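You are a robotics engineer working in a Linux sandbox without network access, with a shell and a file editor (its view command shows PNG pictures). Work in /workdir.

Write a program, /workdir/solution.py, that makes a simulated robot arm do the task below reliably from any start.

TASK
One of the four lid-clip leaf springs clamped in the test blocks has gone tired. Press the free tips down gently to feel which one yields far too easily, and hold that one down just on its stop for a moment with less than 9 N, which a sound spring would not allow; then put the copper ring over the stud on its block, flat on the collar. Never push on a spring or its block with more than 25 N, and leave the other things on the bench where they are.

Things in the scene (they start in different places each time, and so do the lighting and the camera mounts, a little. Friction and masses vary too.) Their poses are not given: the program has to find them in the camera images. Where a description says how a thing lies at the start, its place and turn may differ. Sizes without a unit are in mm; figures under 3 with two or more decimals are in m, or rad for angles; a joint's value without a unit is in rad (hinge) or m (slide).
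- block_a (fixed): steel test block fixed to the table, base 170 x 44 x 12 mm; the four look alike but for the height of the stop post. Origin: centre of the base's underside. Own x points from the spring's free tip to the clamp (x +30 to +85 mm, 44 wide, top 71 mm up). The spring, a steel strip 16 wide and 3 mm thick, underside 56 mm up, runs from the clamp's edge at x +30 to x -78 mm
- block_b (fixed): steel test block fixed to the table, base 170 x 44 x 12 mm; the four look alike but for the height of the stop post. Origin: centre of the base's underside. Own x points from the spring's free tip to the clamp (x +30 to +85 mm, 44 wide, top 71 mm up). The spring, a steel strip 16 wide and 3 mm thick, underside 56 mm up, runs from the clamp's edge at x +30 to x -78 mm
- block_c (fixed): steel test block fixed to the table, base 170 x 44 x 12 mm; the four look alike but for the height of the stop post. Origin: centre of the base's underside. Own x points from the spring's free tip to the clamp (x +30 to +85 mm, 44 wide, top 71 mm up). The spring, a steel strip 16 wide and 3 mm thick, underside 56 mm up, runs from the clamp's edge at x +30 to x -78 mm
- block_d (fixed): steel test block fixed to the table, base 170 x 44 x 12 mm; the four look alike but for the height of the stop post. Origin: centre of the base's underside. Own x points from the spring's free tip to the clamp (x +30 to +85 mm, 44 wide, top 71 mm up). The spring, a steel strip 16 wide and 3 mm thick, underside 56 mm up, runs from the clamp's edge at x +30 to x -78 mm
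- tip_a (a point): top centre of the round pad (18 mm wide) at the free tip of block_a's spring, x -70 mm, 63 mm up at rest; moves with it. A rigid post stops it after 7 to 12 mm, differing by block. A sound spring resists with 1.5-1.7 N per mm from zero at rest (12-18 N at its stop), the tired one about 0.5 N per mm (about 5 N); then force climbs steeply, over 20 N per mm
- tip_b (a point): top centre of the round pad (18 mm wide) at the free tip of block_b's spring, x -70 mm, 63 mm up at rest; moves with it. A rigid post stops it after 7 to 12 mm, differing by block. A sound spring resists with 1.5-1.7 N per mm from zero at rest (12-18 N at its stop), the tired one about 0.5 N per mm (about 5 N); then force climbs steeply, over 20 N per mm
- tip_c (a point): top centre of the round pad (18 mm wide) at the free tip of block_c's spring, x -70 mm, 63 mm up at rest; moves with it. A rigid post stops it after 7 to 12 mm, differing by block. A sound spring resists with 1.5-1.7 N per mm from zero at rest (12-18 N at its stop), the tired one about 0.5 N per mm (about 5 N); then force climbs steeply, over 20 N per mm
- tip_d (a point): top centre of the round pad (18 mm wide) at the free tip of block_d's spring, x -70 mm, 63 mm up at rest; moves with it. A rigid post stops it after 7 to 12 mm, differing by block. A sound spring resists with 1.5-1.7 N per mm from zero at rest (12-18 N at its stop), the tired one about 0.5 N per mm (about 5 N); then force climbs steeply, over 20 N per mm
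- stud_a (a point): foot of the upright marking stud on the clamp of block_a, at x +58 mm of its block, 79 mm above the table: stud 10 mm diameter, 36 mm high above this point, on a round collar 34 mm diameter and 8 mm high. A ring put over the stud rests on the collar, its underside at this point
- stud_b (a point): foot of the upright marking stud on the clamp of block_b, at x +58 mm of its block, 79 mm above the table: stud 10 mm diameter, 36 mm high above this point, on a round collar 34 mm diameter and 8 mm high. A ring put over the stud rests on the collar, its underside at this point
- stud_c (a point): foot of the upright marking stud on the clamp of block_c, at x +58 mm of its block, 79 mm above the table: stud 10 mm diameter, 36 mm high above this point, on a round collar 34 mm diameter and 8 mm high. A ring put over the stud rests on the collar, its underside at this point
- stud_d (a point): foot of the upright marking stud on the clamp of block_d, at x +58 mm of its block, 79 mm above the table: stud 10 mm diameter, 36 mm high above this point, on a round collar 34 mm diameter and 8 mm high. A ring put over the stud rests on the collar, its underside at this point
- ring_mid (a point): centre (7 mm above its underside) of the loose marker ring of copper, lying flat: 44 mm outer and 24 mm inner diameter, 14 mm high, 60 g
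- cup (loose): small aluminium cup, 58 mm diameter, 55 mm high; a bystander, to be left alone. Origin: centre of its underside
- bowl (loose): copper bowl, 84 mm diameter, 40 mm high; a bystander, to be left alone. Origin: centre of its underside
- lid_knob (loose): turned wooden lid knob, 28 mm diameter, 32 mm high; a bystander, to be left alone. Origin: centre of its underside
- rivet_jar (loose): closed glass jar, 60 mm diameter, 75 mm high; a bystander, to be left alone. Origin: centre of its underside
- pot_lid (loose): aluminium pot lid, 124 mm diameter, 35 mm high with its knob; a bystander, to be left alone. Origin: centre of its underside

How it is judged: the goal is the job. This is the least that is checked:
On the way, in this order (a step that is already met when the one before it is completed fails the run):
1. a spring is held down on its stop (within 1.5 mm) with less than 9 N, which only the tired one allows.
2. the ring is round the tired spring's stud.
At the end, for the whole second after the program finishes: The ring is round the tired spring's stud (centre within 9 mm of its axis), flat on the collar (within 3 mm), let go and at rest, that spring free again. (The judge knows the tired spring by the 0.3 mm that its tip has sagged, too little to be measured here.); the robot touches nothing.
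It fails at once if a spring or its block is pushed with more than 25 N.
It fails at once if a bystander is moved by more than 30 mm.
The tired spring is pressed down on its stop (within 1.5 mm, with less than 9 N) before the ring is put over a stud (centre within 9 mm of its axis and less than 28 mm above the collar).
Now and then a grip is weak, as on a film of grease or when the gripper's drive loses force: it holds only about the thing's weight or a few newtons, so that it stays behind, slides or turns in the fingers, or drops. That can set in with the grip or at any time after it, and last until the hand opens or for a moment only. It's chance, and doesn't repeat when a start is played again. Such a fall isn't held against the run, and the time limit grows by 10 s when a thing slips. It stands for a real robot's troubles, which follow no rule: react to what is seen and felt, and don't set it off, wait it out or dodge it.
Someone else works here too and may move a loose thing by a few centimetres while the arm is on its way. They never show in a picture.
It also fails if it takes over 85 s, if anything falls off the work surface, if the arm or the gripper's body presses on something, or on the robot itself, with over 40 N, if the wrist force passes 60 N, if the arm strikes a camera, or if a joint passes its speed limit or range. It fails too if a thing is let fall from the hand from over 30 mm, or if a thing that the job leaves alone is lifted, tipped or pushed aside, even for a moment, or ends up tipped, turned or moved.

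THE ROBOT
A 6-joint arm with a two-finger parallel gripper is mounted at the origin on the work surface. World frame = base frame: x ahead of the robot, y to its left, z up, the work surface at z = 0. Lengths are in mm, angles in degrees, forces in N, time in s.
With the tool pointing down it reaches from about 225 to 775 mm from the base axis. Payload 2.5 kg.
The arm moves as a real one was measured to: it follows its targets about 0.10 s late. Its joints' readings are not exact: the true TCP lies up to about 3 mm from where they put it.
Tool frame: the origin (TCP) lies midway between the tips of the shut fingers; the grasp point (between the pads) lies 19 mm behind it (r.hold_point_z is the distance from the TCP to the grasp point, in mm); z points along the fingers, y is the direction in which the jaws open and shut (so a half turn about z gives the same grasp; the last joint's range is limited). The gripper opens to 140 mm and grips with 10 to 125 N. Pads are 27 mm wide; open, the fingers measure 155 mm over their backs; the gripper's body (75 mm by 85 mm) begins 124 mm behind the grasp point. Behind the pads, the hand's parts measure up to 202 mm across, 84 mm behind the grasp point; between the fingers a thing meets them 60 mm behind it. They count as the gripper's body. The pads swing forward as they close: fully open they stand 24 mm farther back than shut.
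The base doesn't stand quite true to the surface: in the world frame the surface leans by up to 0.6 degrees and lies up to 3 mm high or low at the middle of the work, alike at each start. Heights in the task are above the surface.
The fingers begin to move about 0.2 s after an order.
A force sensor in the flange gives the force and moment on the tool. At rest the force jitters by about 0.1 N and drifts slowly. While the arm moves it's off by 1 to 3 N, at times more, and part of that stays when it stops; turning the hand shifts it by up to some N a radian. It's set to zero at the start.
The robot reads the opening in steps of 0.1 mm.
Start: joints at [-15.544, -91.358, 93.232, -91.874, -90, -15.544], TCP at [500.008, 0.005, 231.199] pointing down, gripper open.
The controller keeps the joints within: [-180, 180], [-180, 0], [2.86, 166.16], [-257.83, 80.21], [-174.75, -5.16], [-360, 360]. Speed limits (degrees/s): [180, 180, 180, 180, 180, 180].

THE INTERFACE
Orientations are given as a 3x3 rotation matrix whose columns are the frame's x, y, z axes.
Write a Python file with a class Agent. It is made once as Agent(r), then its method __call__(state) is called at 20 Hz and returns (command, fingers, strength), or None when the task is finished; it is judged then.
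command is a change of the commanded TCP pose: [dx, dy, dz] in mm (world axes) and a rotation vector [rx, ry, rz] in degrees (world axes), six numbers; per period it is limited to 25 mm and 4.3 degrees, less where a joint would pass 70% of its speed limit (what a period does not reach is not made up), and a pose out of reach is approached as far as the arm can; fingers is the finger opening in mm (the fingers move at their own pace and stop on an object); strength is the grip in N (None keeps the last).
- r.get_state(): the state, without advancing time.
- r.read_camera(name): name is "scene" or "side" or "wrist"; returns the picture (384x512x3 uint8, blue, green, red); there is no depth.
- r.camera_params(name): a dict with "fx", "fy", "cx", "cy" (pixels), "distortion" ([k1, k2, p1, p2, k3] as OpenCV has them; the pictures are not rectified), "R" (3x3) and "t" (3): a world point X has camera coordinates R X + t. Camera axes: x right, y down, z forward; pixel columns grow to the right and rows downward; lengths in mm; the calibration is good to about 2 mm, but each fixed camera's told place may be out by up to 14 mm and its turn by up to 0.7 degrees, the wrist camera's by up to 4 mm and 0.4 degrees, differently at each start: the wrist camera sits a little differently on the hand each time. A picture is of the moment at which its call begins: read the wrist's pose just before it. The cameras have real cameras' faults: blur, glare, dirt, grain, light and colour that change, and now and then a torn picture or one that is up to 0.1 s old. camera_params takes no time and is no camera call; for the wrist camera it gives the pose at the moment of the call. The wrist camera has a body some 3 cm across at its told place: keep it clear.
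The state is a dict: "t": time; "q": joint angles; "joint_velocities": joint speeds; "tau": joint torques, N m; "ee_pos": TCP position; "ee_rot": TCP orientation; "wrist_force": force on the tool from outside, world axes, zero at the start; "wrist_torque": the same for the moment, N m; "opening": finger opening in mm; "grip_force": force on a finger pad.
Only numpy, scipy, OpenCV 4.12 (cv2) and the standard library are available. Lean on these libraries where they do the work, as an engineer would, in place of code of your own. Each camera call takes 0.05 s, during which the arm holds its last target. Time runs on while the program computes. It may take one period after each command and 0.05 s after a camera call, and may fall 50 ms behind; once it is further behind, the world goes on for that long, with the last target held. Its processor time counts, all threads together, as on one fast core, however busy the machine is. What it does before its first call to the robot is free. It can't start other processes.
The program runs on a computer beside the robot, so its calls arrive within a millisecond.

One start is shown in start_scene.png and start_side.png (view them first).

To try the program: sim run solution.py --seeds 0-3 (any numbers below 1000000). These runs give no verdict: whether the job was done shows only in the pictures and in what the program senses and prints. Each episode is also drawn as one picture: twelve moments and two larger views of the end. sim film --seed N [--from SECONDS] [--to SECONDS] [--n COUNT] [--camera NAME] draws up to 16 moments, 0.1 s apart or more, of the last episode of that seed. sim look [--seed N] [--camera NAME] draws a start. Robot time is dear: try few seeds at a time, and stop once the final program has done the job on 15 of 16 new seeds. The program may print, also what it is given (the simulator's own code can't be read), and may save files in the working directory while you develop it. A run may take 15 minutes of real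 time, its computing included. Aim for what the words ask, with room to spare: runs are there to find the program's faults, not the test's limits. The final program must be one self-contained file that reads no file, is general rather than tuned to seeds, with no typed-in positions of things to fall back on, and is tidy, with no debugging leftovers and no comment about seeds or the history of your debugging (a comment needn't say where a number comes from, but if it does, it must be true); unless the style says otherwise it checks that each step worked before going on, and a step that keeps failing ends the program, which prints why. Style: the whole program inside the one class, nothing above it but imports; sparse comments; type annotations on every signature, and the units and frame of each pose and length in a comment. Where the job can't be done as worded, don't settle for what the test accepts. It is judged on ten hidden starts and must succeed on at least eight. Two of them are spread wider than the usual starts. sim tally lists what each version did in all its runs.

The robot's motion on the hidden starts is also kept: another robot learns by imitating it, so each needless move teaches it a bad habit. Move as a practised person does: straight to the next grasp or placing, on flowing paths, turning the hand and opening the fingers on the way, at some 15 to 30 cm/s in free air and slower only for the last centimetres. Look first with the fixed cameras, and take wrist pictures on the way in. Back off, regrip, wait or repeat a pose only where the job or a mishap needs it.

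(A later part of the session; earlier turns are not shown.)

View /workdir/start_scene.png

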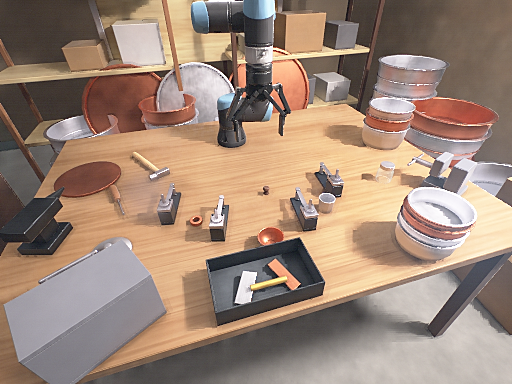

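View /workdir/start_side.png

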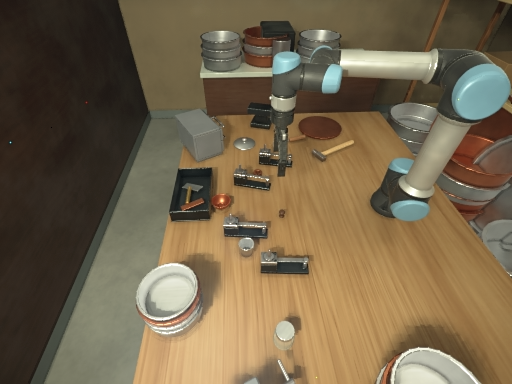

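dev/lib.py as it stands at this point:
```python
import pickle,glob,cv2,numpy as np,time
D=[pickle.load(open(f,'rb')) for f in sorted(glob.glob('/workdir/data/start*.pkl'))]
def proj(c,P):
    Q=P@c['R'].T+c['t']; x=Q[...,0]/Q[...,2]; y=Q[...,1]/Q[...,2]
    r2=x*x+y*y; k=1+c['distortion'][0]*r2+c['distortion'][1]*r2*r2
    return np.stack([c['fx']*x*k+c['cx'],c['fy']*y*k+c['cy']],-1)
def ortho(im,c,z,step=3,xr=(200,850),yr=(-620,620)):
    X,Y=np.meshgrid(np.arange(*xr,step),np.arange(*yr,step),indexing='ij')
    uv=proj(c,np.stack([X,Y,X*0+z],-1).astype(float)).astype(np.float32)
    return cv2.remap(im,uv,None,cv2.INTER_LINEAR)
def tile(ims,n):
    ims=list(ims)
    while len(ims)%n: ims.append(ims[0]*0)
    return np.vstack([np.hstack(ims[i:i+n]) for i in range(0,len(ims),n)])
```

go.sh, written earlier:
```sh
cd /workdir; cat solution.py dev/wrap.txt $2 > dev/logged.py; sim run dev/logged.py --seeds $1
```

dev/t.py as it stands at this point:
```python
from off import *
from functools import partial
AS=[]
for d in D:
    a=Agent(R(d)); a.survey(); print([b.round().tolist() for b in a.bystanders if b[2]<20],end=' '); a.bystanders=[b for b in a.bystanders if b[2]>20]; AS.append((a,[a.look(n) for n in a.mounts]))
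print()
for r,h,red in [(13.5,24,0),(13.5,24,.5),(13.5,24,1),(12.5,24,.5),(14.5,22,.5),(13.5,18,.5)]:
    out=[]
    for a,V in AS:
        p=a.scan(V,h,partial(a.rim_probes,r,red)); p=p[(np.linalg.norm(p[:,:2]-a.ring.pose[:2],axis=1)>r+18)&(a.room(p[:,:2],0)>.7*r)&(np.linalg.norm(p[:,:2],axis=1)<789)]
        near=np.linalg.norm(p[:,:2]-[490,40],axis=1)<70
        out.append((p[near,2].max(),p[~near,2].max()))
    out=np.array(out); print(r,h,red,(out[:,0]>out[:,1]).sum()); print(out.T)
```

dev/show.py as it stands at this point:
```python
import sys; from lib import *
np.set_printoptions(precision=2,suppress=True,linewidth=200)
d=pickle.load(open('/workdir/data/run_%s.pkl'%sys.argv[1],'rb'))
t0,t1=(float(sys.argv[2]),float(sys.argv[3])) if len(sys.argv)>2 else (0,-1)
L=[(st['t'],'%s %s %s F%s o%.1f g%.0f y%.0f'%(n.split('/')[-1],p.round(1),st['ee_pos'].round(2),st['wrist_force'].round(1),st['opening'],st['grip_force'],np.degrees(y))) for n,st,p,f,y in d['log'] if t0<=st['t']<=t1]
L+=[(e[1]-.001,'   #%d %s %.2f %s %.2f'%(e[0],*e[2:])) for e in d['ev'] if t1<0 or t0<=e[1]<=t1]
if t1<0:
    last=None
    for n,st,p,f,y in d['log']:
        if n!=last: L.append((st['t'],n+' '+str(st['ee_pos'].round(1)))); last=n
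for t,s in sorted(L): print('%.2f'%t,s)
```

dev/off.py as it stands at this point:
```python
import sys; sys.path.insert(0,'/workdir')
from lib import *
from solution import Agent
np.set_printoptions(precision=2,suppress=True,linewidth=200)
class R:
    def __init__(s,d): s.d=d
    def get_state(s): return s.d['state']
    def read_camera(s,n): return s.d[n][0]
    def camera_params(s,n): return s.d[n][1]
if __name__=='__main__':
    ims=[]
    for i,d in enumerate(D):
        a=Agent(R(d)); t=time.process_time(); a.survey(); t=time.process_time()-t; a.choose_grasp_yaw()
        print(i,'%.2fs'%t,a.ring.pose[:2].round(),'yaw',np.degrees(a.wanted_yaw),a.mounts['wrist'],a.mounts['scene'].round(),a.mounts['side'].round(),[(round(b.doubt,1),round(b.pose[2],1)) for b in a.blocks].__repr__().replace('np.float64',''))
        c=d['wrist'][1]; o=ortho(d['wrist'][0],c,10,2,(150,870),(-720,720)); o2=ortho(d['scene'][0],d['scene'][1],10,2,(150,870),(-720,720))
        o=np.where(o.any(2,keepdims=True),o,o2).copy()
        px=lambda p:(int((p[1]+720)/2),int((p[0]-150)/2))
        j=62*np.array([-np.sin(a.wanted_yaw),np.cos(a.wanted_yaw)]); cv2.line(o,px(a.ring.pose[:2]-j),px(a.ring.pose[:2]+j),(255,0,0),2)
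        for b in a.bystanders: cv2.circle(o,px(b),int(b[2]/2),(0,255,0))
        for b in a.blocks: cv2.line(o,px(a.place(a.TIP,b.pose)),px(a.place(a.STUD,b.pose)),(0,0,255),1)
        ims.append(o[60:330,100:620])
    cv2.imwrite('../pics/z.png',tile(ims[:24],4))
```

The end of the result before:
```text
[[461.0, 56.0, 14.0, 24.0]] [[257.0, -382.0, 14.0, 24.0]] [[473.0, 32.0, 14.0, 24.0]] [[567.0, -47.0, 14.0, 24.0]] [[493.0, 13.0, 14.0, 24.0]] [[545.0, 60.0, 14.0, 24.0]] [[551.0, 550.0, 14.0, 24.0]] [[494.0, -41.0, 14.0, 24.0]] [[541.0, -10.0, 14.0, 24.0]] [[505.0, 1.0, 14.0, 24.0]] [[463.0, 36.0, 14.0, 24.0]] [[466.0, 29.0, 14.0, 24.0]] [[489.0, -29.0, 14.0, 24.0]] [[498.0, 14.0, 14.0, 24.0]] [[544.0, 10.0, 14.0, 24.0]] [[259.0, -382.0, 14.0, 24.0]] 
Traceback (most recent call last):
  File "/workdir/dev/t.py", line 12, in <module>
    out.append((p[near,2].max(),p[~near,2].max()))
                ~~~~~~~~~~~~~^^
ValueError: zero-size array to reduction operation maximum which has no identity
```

```bash
cd /workdir/dev; sed -i 's/p\[near,2\].max()/p[near,2].max(initial=0)/; s/\[490,40\],axis=1)<70/[510,10],axis=1)<90/' t.py; python3 t.py
```

```bash
cd /workdir; bash dev/go.sh 9-12
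```

```text
[[461.0, 56.0, 14.0, 24.0]] [[257.0, -382.0, 14.0, 24.0]] [[473.0, 32.0, 14.0, 24.0]] [[567.0, -47.0, 14.0, 24.0]] [[493.0, 13.0, 14.0, 24.0]] [[545.0, 60.0, 14.0, 24.0]] [[551.0, 550.0, 14.0, 24.0]] [[494.0, -41.0, 14.0, 24.0]] [[541.0, -10.0, 14.0, 24.0]] [[505.0, 1.0, 14.0, 24.0]] [[463.0, 36.0, 14.0, 24.0]] [[466.0, 29.0, 14.0, 24.0]] [[489.0, -29.0, 14.0, 24.0]] [[498.0, 14.0, 14.0, 24.0]] [[544.0, 10.0, 14.0, 24.0]] [[259.0, -382.0, 14.0, 24.0]] 
13.5 24 0 11
[[1.57 1.08 1.49 0.94 1.57 1.06 0.66 1.58 0.95 1.37 1.96 1.87 1.33 1.92 1.4  1.02]
 [1.27 1.69 1.28 1.05 1.31 1.06 0.86 1.28 1.09 0.79 1.22 1.45 1.29 1.45 1.33 1.52]]
13.5 24 0.5 13
[[1.79 1.04 1.71 1.16 1.86 1.27 1.01 1.7  1.13 1.72 2.04 1.96 1.34 2.08 1.43 1.  ]
 [1.25 1.68 1.39 1.21 1.29 1.02 0.94 1.28 1.04 0.79 1.18 1.44 1.26 1.39 1.27 1.5 ]]
13.5 24 1 13
[[2.01 1.17 2.05 1.38 2.08 1.47 1.13 1.82 1.37 2.06 2.12 2.06 1.15 2.37 1.45 1.01]
 [1.22 1.67 1.36 1.   1.28 1.39 1.38 1.31 1.04 1.16 1.14 1.44 0.82 1.33 1.42 1.48]]
12.5 24 0.5 13
[[1.22 1.07 1.64 1.26 1.62 1.21 0.63 1.48 1.27 2.23 1.88 1.88 1.43 2.1  1.42 1.11]
 [1.13 1.59 1.29 1.17 1.32 1.01 1.02 1.3  0.99 0.7  1.19 1.46 0.77 1.2  1.09 1.46]]
14.5 22 0.5 10
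[[1.87 2.11 1.78 1.15 1.62 1.15 0.96 1.53 1.15 2.34 1.64 2.07 1.02 2.22 1.63 0.94]
 [1.08 1.38 1.05 1.34 1.38 1.35 1.03 1.34 1.55 1.33 1.01 1.37 1.59 1.31 1.36 1.31]]
13.5 18 0.5 14
[[1.28 2.04 1.75 1.17 1.77 1.74 1.   1.69 2.14 2.76 1.88 2.03 0.93 2.09 2.21 1.  ]
 [1.17 1.57 1.51 1.16 1.41 1.01 1.09 1.24 1.27 1.19 1.13 1.61 0.89 1.48 1.44 1.21]]
```

```text
seed 9: ran (32.78 s, 0.53 s of it while the program computed)
  peaks (forces smoothed over 0.04 s; joint_speed as a share of its limit): {'wrist_N': 6.69, 'joint_speed': 0.43}; upsets: ['ring was moved 22 mm at 3.7 s']
  printed:
    Spring at y = 125 mm: 1.75 N/mm.
    A spring's tip could not be approached.
    Spring at y = -87 mm: 1.69 N/mm.
    Spring at y = -339 mm: 0.55 N/mm.
    Held on its stop, 8.8 mm down, with 6.4 N.
    Done: the ring lies on the tired spring's collar.
    tag 155350 touched [[564.8, 124.8, -0.4], [478.5, -87.1, 0.4], [438.3, -339.1, 1.3]]
seed 10: ran (23.42 s, 0.57 s of it while the program computed)
  peaks (forces smoothed over 0.04 s; joint_speed as a share of its limit): {'wrist_N': 6.48, 'joint_speed': 0.24}
  printed:
    Spring at y = -85 mm: 1.93 N/mm.
    Spring at y = 143 mm: 1.72 N/mm.
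    Spring at y = 286 mm: 0.60 N/mm.
    Held on its stop, 9.7 mm down, with 6.0 N.
    Done: the ring lies on the tired spring's collar.
    tag 170439 touched [[441.5, -85.5, 0.4], [473.1, 143.1, -0.7], [511.4, 285.6, -1.8]]
seed 11: ran (14.77 s, 0.57 s of it while the program computed)
  peaks (forces smoothed over 0.04 s; joint_speed as a share of its limit): {'wrist_N': 6.38, 'joint_speed': 0.21}
  printed:
    Spring at y = 59 mm: 0.55 N/mm.
    Held on its stop, 9.3 mm down, with 6.1 N.
    Done: the ring lies on the tired spring's collar.
    tag 110308 touched [[517.5, 58.6, -0.2]]
seed 12: ran (21.34 s, 0.54 s of it while the program computed)
  peaks (forces smoothed over 0.04 s; joint_speed as a share of its limit): {'wrist_N': 6.43, 'joint_speed': 0.26}
  printed:
    Spring at y = 43 mm: 1.83 N/mm.
    Spring at y = -68 mm: 1.77 N/mm.
    Spring at y = -421 mm: 0.47 N/mm.
    Held on its stop, 8.8 mm down, with 6.2 N.
    Done: the ring lies on the tired spring's collar.
    tag 111439 touched [[457.2, 42.6, -0.3], [550.9, -68.1, 0.6], [445.8, -421.4, 2.1]]
seed 9 drawn, picture: /workdir/pics/film_22_9.png
seed 10 drawn, picture: /workdir/pics/film_22_10.png
seed 11 drawn, picture: /workdir/pics/film_22_11.png
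seed 12 drawn, picture: /workdir/pics/film_22_12.png
4 run
```

```bash
cd /workdir/dev; python3 show.py 155350 | cut -c1-125; cat > pv.py <<'E'
import sys; from off import *
d=pickle.load(open('/workdir/data/run_%s.pkl'%sys.argv[1],'rb')); idx=eval(sys.argv[2]); ims=[]
class RR:
    def get_state(s): return s.p[1]
    def read_camera(s,n): return s.p[3]
    def camera_params(s,n): return s.p[2]
r=RR(); r.p=d['pics'][0]; a=Agent(r); a.mounts=d['mounts']
for i in idx:
    if i>=len(d['pics']): break
    r.p=d['pics'][i]; v=a.look(r.p[0]); im=cv2.remap(r.p[3],*a.rectifiers[r.p[0]],1)
    for e in d['ev']:
        if e[0]!=i: continue
        X=None
        if e[2]=='block': X=a.block_probes(v,e[4])[0]
        if e[2]=='ring': X=a.ring_probes(v,np.r_[e[4][:2],7])[0][:-40]
        if e[2]=='held': X=a.ring_probes(v,v.state['ee_pos']+(v.state['ee_rot']*[1,-1,-1])@e[4])[0][:-40]
        if X is not None:
            for u in a.pixels(v,X): cv2.circle(im,(int(u[0]+.5),int(u[1]+.5)),0,(0,255,0))
            cv2.putText(im,'%s %.2f'%(e[2],e[3]),(5,45),0,.6,(0,255,0))
    cv2.putText(im,'#%d t%.2f z%.0f'%(i,v.state['t'],v.state['ee_pos'][2]),(5,20),0,.6,(0,255,0)); ims.append(im)
cv2.imwrite('../pics/z.png',tile(ims,4))
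E
python3 pv.py 155350 'range(3,19)'
```

View /workdir/pics/z.png

```text
0.00 test_spring/travel [500.    0.  231.2]
0.10    #2 block 0.24 [ 502.99 -334.02    0.     -0.31] 15.00
0.10    #2 block 0.61 [575.68 263.02  -1.29   0.2 ] 7.54
0.10    #2 block 0.70 [631.69 144.71  -0.71   0.26] 4.24
0.10    #2 block 1.24 [547.72 -73.96  -1.15   0.19] 1.40
0.98    #3 block 0.66 [631.7  144.68  -0.7    0.26] 4.20
1.23    #4 block 0.96 [631.78 144.45  -0.87   0.26] 3.88
1.48    #5 block 1.11 [632.02 143.76  -1.95   0.26] 2.89
1.73    #6 block 0.91 [632.53 143.08  -1.81   0.26] 1.75
1.98 test_spring/press [564.7 124.9  76.2]
3.18 test_spring/rise [564.9 124.8  59.9]
3.28 test_spring/travel [564.8 124.8  61.3]
3.58    #7 block 0.74 [575.94 262.57  -1.56   0.19] 6.99
3.83    #8 block 0.75 [576.32 262.18  -1.94   0.19] 6.42
4.08    #9 block 0.88 [577.87 260.94  -2.97   0.19] 4.14
4.33    #10 block 0.80 [579.08 260.37  -3.11   0.18] 2.10
10.23 test_spring/rise [510.2 247.7  69.9]
10.98 test_spring/travel [510.3 247.8 134.3]
12.03    #11 block 0.90 [547.72 -73.96  -1.14   0.19] 1.40
12.28    #12 block 0.92 [547.71 -73.98  -1.15   0.19] 1.38
12.53    #13 block 0.99 [547.56 -73.99  -1.15   0.19] 1.30
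12.78    #14 block 0.84 [547.39 -73.96  -1.21   0.19] 1.14
12.88 test_spring/press [478.7 -86.8  72.2]
13.73 test_spring/rise [478.7 -87.2  60.7]
13.83 test_spring/travel [478.6 -87.1  62.1]
14.53    #15 block 0.84 [ 505.2  -343.28   -0.39   -0.29] 11.30
14.78    #16 block 0.83 [ 506.1  -348.44   -0.57   -0.27] 8.56
15.03    #17 block 0.96 [ 506.32 -354.57   -0.65   -0.25] 4.45
15.28    #18 block 1.09 [ 506.31 -356.06   -0.99   -0.25] 2.23
15.53    #19 block 1.10 [ 506.23 -356.4    -0.82   -0.25] 1.20
15.63 test_spring/press [ 438.4 -338.6   73.6]
16.68 test_spring/hold_on_stop/press [ 438.3 -339.2   60. ]
20.33 test_spring/rise [ 438.3 -339.1   55.2]
20.48 pick_ring/travel [ 438.2 -338.9   60.1]
22.93    #20 fit 0.28 [ 14.83 -87.44  -0.  ] 75.00
22.93    #20 ring 0.28 [554.9  340.85   0.     0.  ] 15.00
23.18    #21 fit 1.36 [-19.66  -8.32  -0.  ] 75.00
23.18    #21 ring 1.36 [540.36 334.7    0.     0.  ] 7.65
23.43    #22 fit 1.50 [-5.03 -2.59 -0.  ] 75.00
23.43    #22 ring 1.50 [536.95 332.94   0.     0.  ] 4.34
23.68    #23 fit 1.31 [-1.06 -2.35  0.  ] 75.00
23.68    #23 ring 1.31 [536.12 331.12   0.     0.  ] 2.05
23.93    #24 fit 1.16 [-0.6   0.44 -0.  ] 75.00
23.93    #24 ring 1.16 [535.74 331.4    0.     0.  ] 1.25
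24.18 pick_ring [535.7 331.3   2.9]
24.58 place_ring/travel [535.9 331.4   1.6]
27.58    #25 held 1.37 [-0.9   0.08  4.5 ] -0.00
27.83    #26 held 1.39 [-1.72  0.19  4.5 ] 0.01
28.08    #27 held 1.34 [-2.07  0.24  4.5 ] -0.00
28.38 place_ring/lower [ 563.8 -371.1  129.1]
30.48 let_go [ 564.  -371.8   84.3]
31.43    #28 collar 1.63 [ 506.23 -356.4    -0.82   -0.25] 1.00
31.43    #28 fit 1.63 [ 0.53 -0.11 -0.  ] 12.00
31.43  [ 563.9 -371.8  140.8]
```

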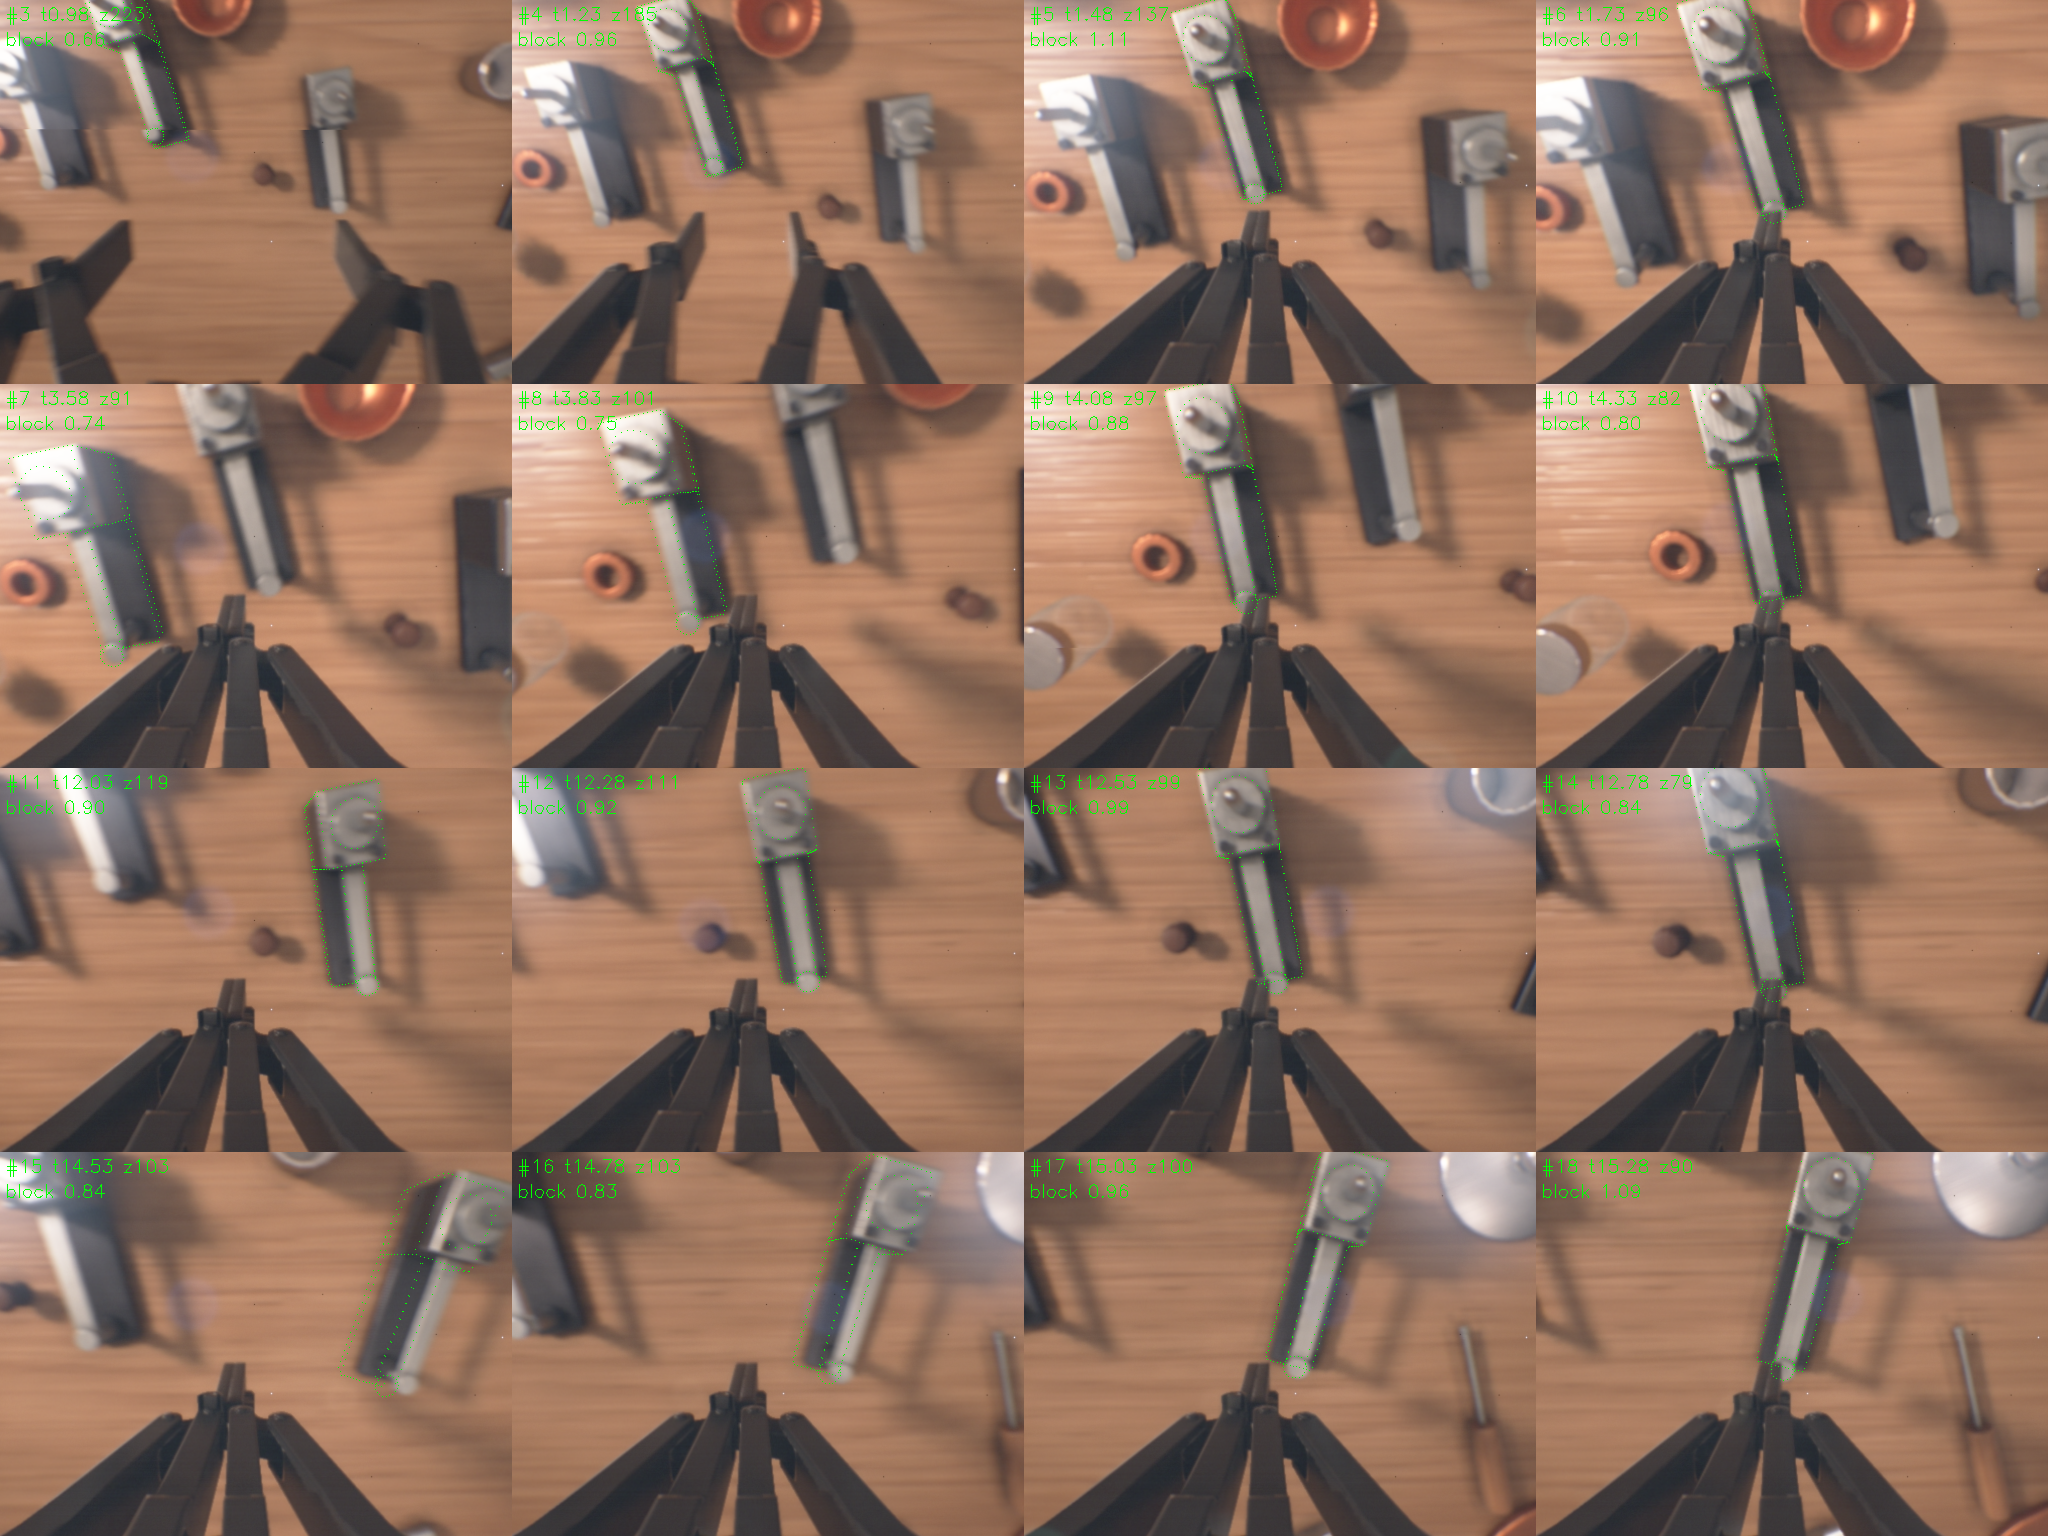

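```bash
cd /workdir/dev; python3 show.py 170439 12.0 16.2 | cut -c1-110 | awk 'NR%2==0' | head -60; cat > t.py <<'E'
from lib import *
for lag in (.06,.07,.08,.09,.1):
    E=[]
    for f in glob.glob('../data/run_*.pkl'):
        L=pickle.load(open(f,'rb'))['log']; T=np.array([l[1]['t'] for l in L]); C=np.array([l[2] for l in L]); X=np.array([l[1]['ee_pos'] for l in L])
        for i in range(8,len(L)):
            if not L[i][0].endswith('travel') or T[i]<1.5: continue
            p=np.array([np.interp(T[i]-lag-.05,T[:i],C[:i,k]) for k in range(3)])
            v=np.linalg.norm(C[i-1]-C[i-6])
            E.append((v,np.linalg.norm(X[i]-p)))
    E=np.array(E); print(lag+.05,[(lo,E[(E[:,0]>=lo)&(E[:,0]<hi),1].max(initial=0).round(1)) for lo,hi in((0,5),(5,10),(10,20),(20,40),(40,60),(60,200))])
E
python3 t.py | sed 's/np.float64//g'
```

```text
12.07 travel [513.7 235.5 136.1] [512.58 260.1  125.87] F[-0.2  2.4 -0. ] o59.9 g0 y-11
12.17 travel [515.  212.7 139.3] [513.5  242.69 133.7 ] F[0.5 0.3 1.1] o68.0 g0 y-15
12.27 travel [516.4 188.  140.6] [514.76 221.28 138.12] F[ 0.3 -0.   0.5] o68.0 g0 y-21
12.37 travel [517.9 162.5 141.1] [516.11 197.33 140.15] F[0.8 1.9 0.6] o68.0 g0 y-26
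12.47 travel [519.3 136.7 141.2] [517.52 172.11 140.93] F[-1.4  1.4 -0.6] o68.0 g0 y-31
12.57 travel [520.8 110.8 141.3] [518.97 146.41 141.21] F[-1.4  1.   0. ] o68.0 g0 y-35
12.67 travel [522.2  84.8 141.3] [520.42 120.54 141.28] F[ 1.7  1.1 -1.7] o68.0 g0 y-37
12.77 travel [523.7  58.9 141.3] [521.89  94.61 141.31] F[ 1.8  2.  -0.4] o68.0 g0 y-38
12.87 travel [525.2  32.9 141.3] [523.38  68.67 141.35] F[ 1.8  1.1 -0.6] o68.0 g0 y-39
12.97 travel [526.6   6.9 141.3] [524.82  42.72 141.31] F[1.6 2.3 0.5] o68.0 g0 y-40
13.07 travel [528.1 -19.  141.3] [526.28  16.77 141.31] F[ 1.5  2.6 -0.3] o68.0 g0 y-40
13.17 travel [529.6 -45.  141.3] [527.75  -9.17 141.31] F[ 0.5  2.4 -0.7] o68.0 g0 y-40
13.27 travel [531.  -70.9 141.3] [529.21 -35.13 141.31] F[ 1.7  2.  -0.9] o68.0 g0 y-40
13.37 travel [532.5 -96.9 141.3] [530.66 -61.06 141.28] F[0.  1.9 0.4] o68.0 g0 y-40
13.47 travel [ 534.  -122.8  141.3] [532.14 -87.03 141.32] F[1.4 0.1 0.5] o68.0 g0 y-40
13.57 travel [ 535.4 -148.8  141.3] [ 533.61 -112.98  141.32] F[ 1.3  1.  -0.3] o68.0 g0 y-40
13.67 travel [ 536.9 -174.8  141.3] [ 535.07 -138.94  141.32] F[ 0.8  2.  -0.4] o68.0 g0 y-40
13.77 travel [ 538.4 -200.7  141.3] [ 536.53 -164.9   141.33] F[ 0.7  1.4 -0.9] o68.0 g0 y-40
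13.87    #17 fit 1.48 [-0.32 -3.86  0.  ] 75.00
13.87 travel [ 540.5 -239.7  141.2] [ 538.03 -191.18  141.34] F[ 0.6  3.1 -0.4] o68.0 g0 y-40
14.02 travel [ 541.6 -261.9  140.2] [ 540.08 -228.34  141.26] F[-0.   2.1 -1.4] o68.0 g0 y-40
14.12    #18 fit 1.63 [-1.02 -1.72  0.  ] 75.00
14.12 travel [ 542.7 -285.9  133. ] [ 541.4  -253.51  140.6 ] F[0.7 2.  1.1] o68.0 g0 y-40
14.27 travel [ 543.  -295.1  119.1] [ 542.69 -279.67  135.69] F[0.7 1.6 0.9] o68.0 g0 y-40
14.37    #19 fit 1.74 [-1.11 -0.14 -0.  ] 75.00
14.37 travel [ 542.8 -302.2   89.7] [ 543.12 -291.77  124.2 ] F[-0.3  1.6  2.2] o68.0 g0 y-40
14.52 travel [ 542.6 -303.6   68.7] [ 543.33 -300.88   98.75] F[0.8 0.7 1.5] o68.0 g0 y-40
14.62    #20 fit 1.61 [-0.52  0.3  -0.  ] 75.00
14.62 travel [ 542.3 -304.1   39.3] [ 542.87 -303.18   76.55] F[ 1.2  1.6 -0.4] o68.0 g0 y-40
14.77 travel [ 542.2 -304.1   24.6] [ 542.74 -304.27   48.11] F[ 0.9  2.  -0.3] o68.0 g0 y-40
14.87    #21 fit 1.44 [ 0.04 -0.46  0.  ] 75.00
14.87 travel [ 542.2 -304.3   10.2] [ 542.2  -304.02   30.11] F[0.9 1.7 0.1] o68.0 g0 y-40
15.02 travel [ 542.2 -304.3    5.9] [ 542.19 -304.15   13.98] F[ 0.9  1.2 -0.5] o68.0 g0 y-40
15.12 travel [ 542.2 -304.4    4. ] [ 542.13 -304.24    7.55] F[ 1.7  1.1 -0.7] o68.0 g0 y-40
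15.22 pick_ring [ 542.2 -304.4    4. ] [ 542.12 -304.27    4.67] F[ 0.5  1.6 -0.1] o68.0 g0 y-40
15.32 pick_ring [ 542.2 -304.4    4. ] [ 542.17 -304.31    4.02] F[ 0.7  1.4 -0. ] o68.0 g0 y-40
15.42 pick_ring [ 542.2 -304.4    4. ] [ 542.21 -304.35    4.01] F[ 0.9  1.6 -0. ] o58.0 g0 y-40
15.52 pick_ring [ 542.2 -304.4    4. ] [ 542.33 -304.43    4.18] F[0.9 1.5 1.4] o43.3 g12 y-40
15.62 travel [ 542.3 -304.2   13.8] [ 542.25 -304.36    4.31] F[ 0.8  1.1 -1.1] o43.3 g12 y-40
15.72 travel [ 542.4 -303.6   34. ] [ 541.88 -303.88    9.79] F[ 0.4  1.2 -2.6] o43.3 g12 y-40
15.82 travel [ 542.5 -302.4   55. ] [ 542.07 -303.61   26.22] F[ 1.3  0.8 -1.9] o43.3 g12 y-40
15.92 travel [ 542.9 -300.1   76. ] [ 542.48 -302.86   46.94] F[ 0.6  0.6 -0.7] o43.3 g12 y-40
16.02 travel [ 543.7 -295.8   96.9] [ 542.84 -301.05   67.98] F[1.9 0.5 0.2] o43.3 g12 y-40
16.12 travel [ 545.  -287.6  113.5] [ 543.47 -297.51   88.87] F[ 1.2 -0.  -0.4] o43.3 g12 y-40
0.11 [(0, (0.3)), (5, (2.2)), (10, (3.8)), (20, (7.9)), (40, (15.8)), (60, (19.5))]
0.12000000000000001 [(0, (0.3)), (5, (2.1)), (10, (3.6)), (20, (7.4)), (40, (12.5)), (60, (15.6))]
0.13 [(0, (0.3)), (5, (1.9)), (10, (3.4)), (20, (6.8)), (40, (11.3)), (60, (13.8))]
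0.14 [(0, (0.3)), (5, (1.8)), (10, (3.2)), (20, (6.2)), (40, (10.2)), (60, (12.6))]
0.15000000000000002 [(0, (0.3)), (5, (1.9)), (10, (3.0)), (20, (5.7)), (40, (9.2)), (60, (11.4))]
```

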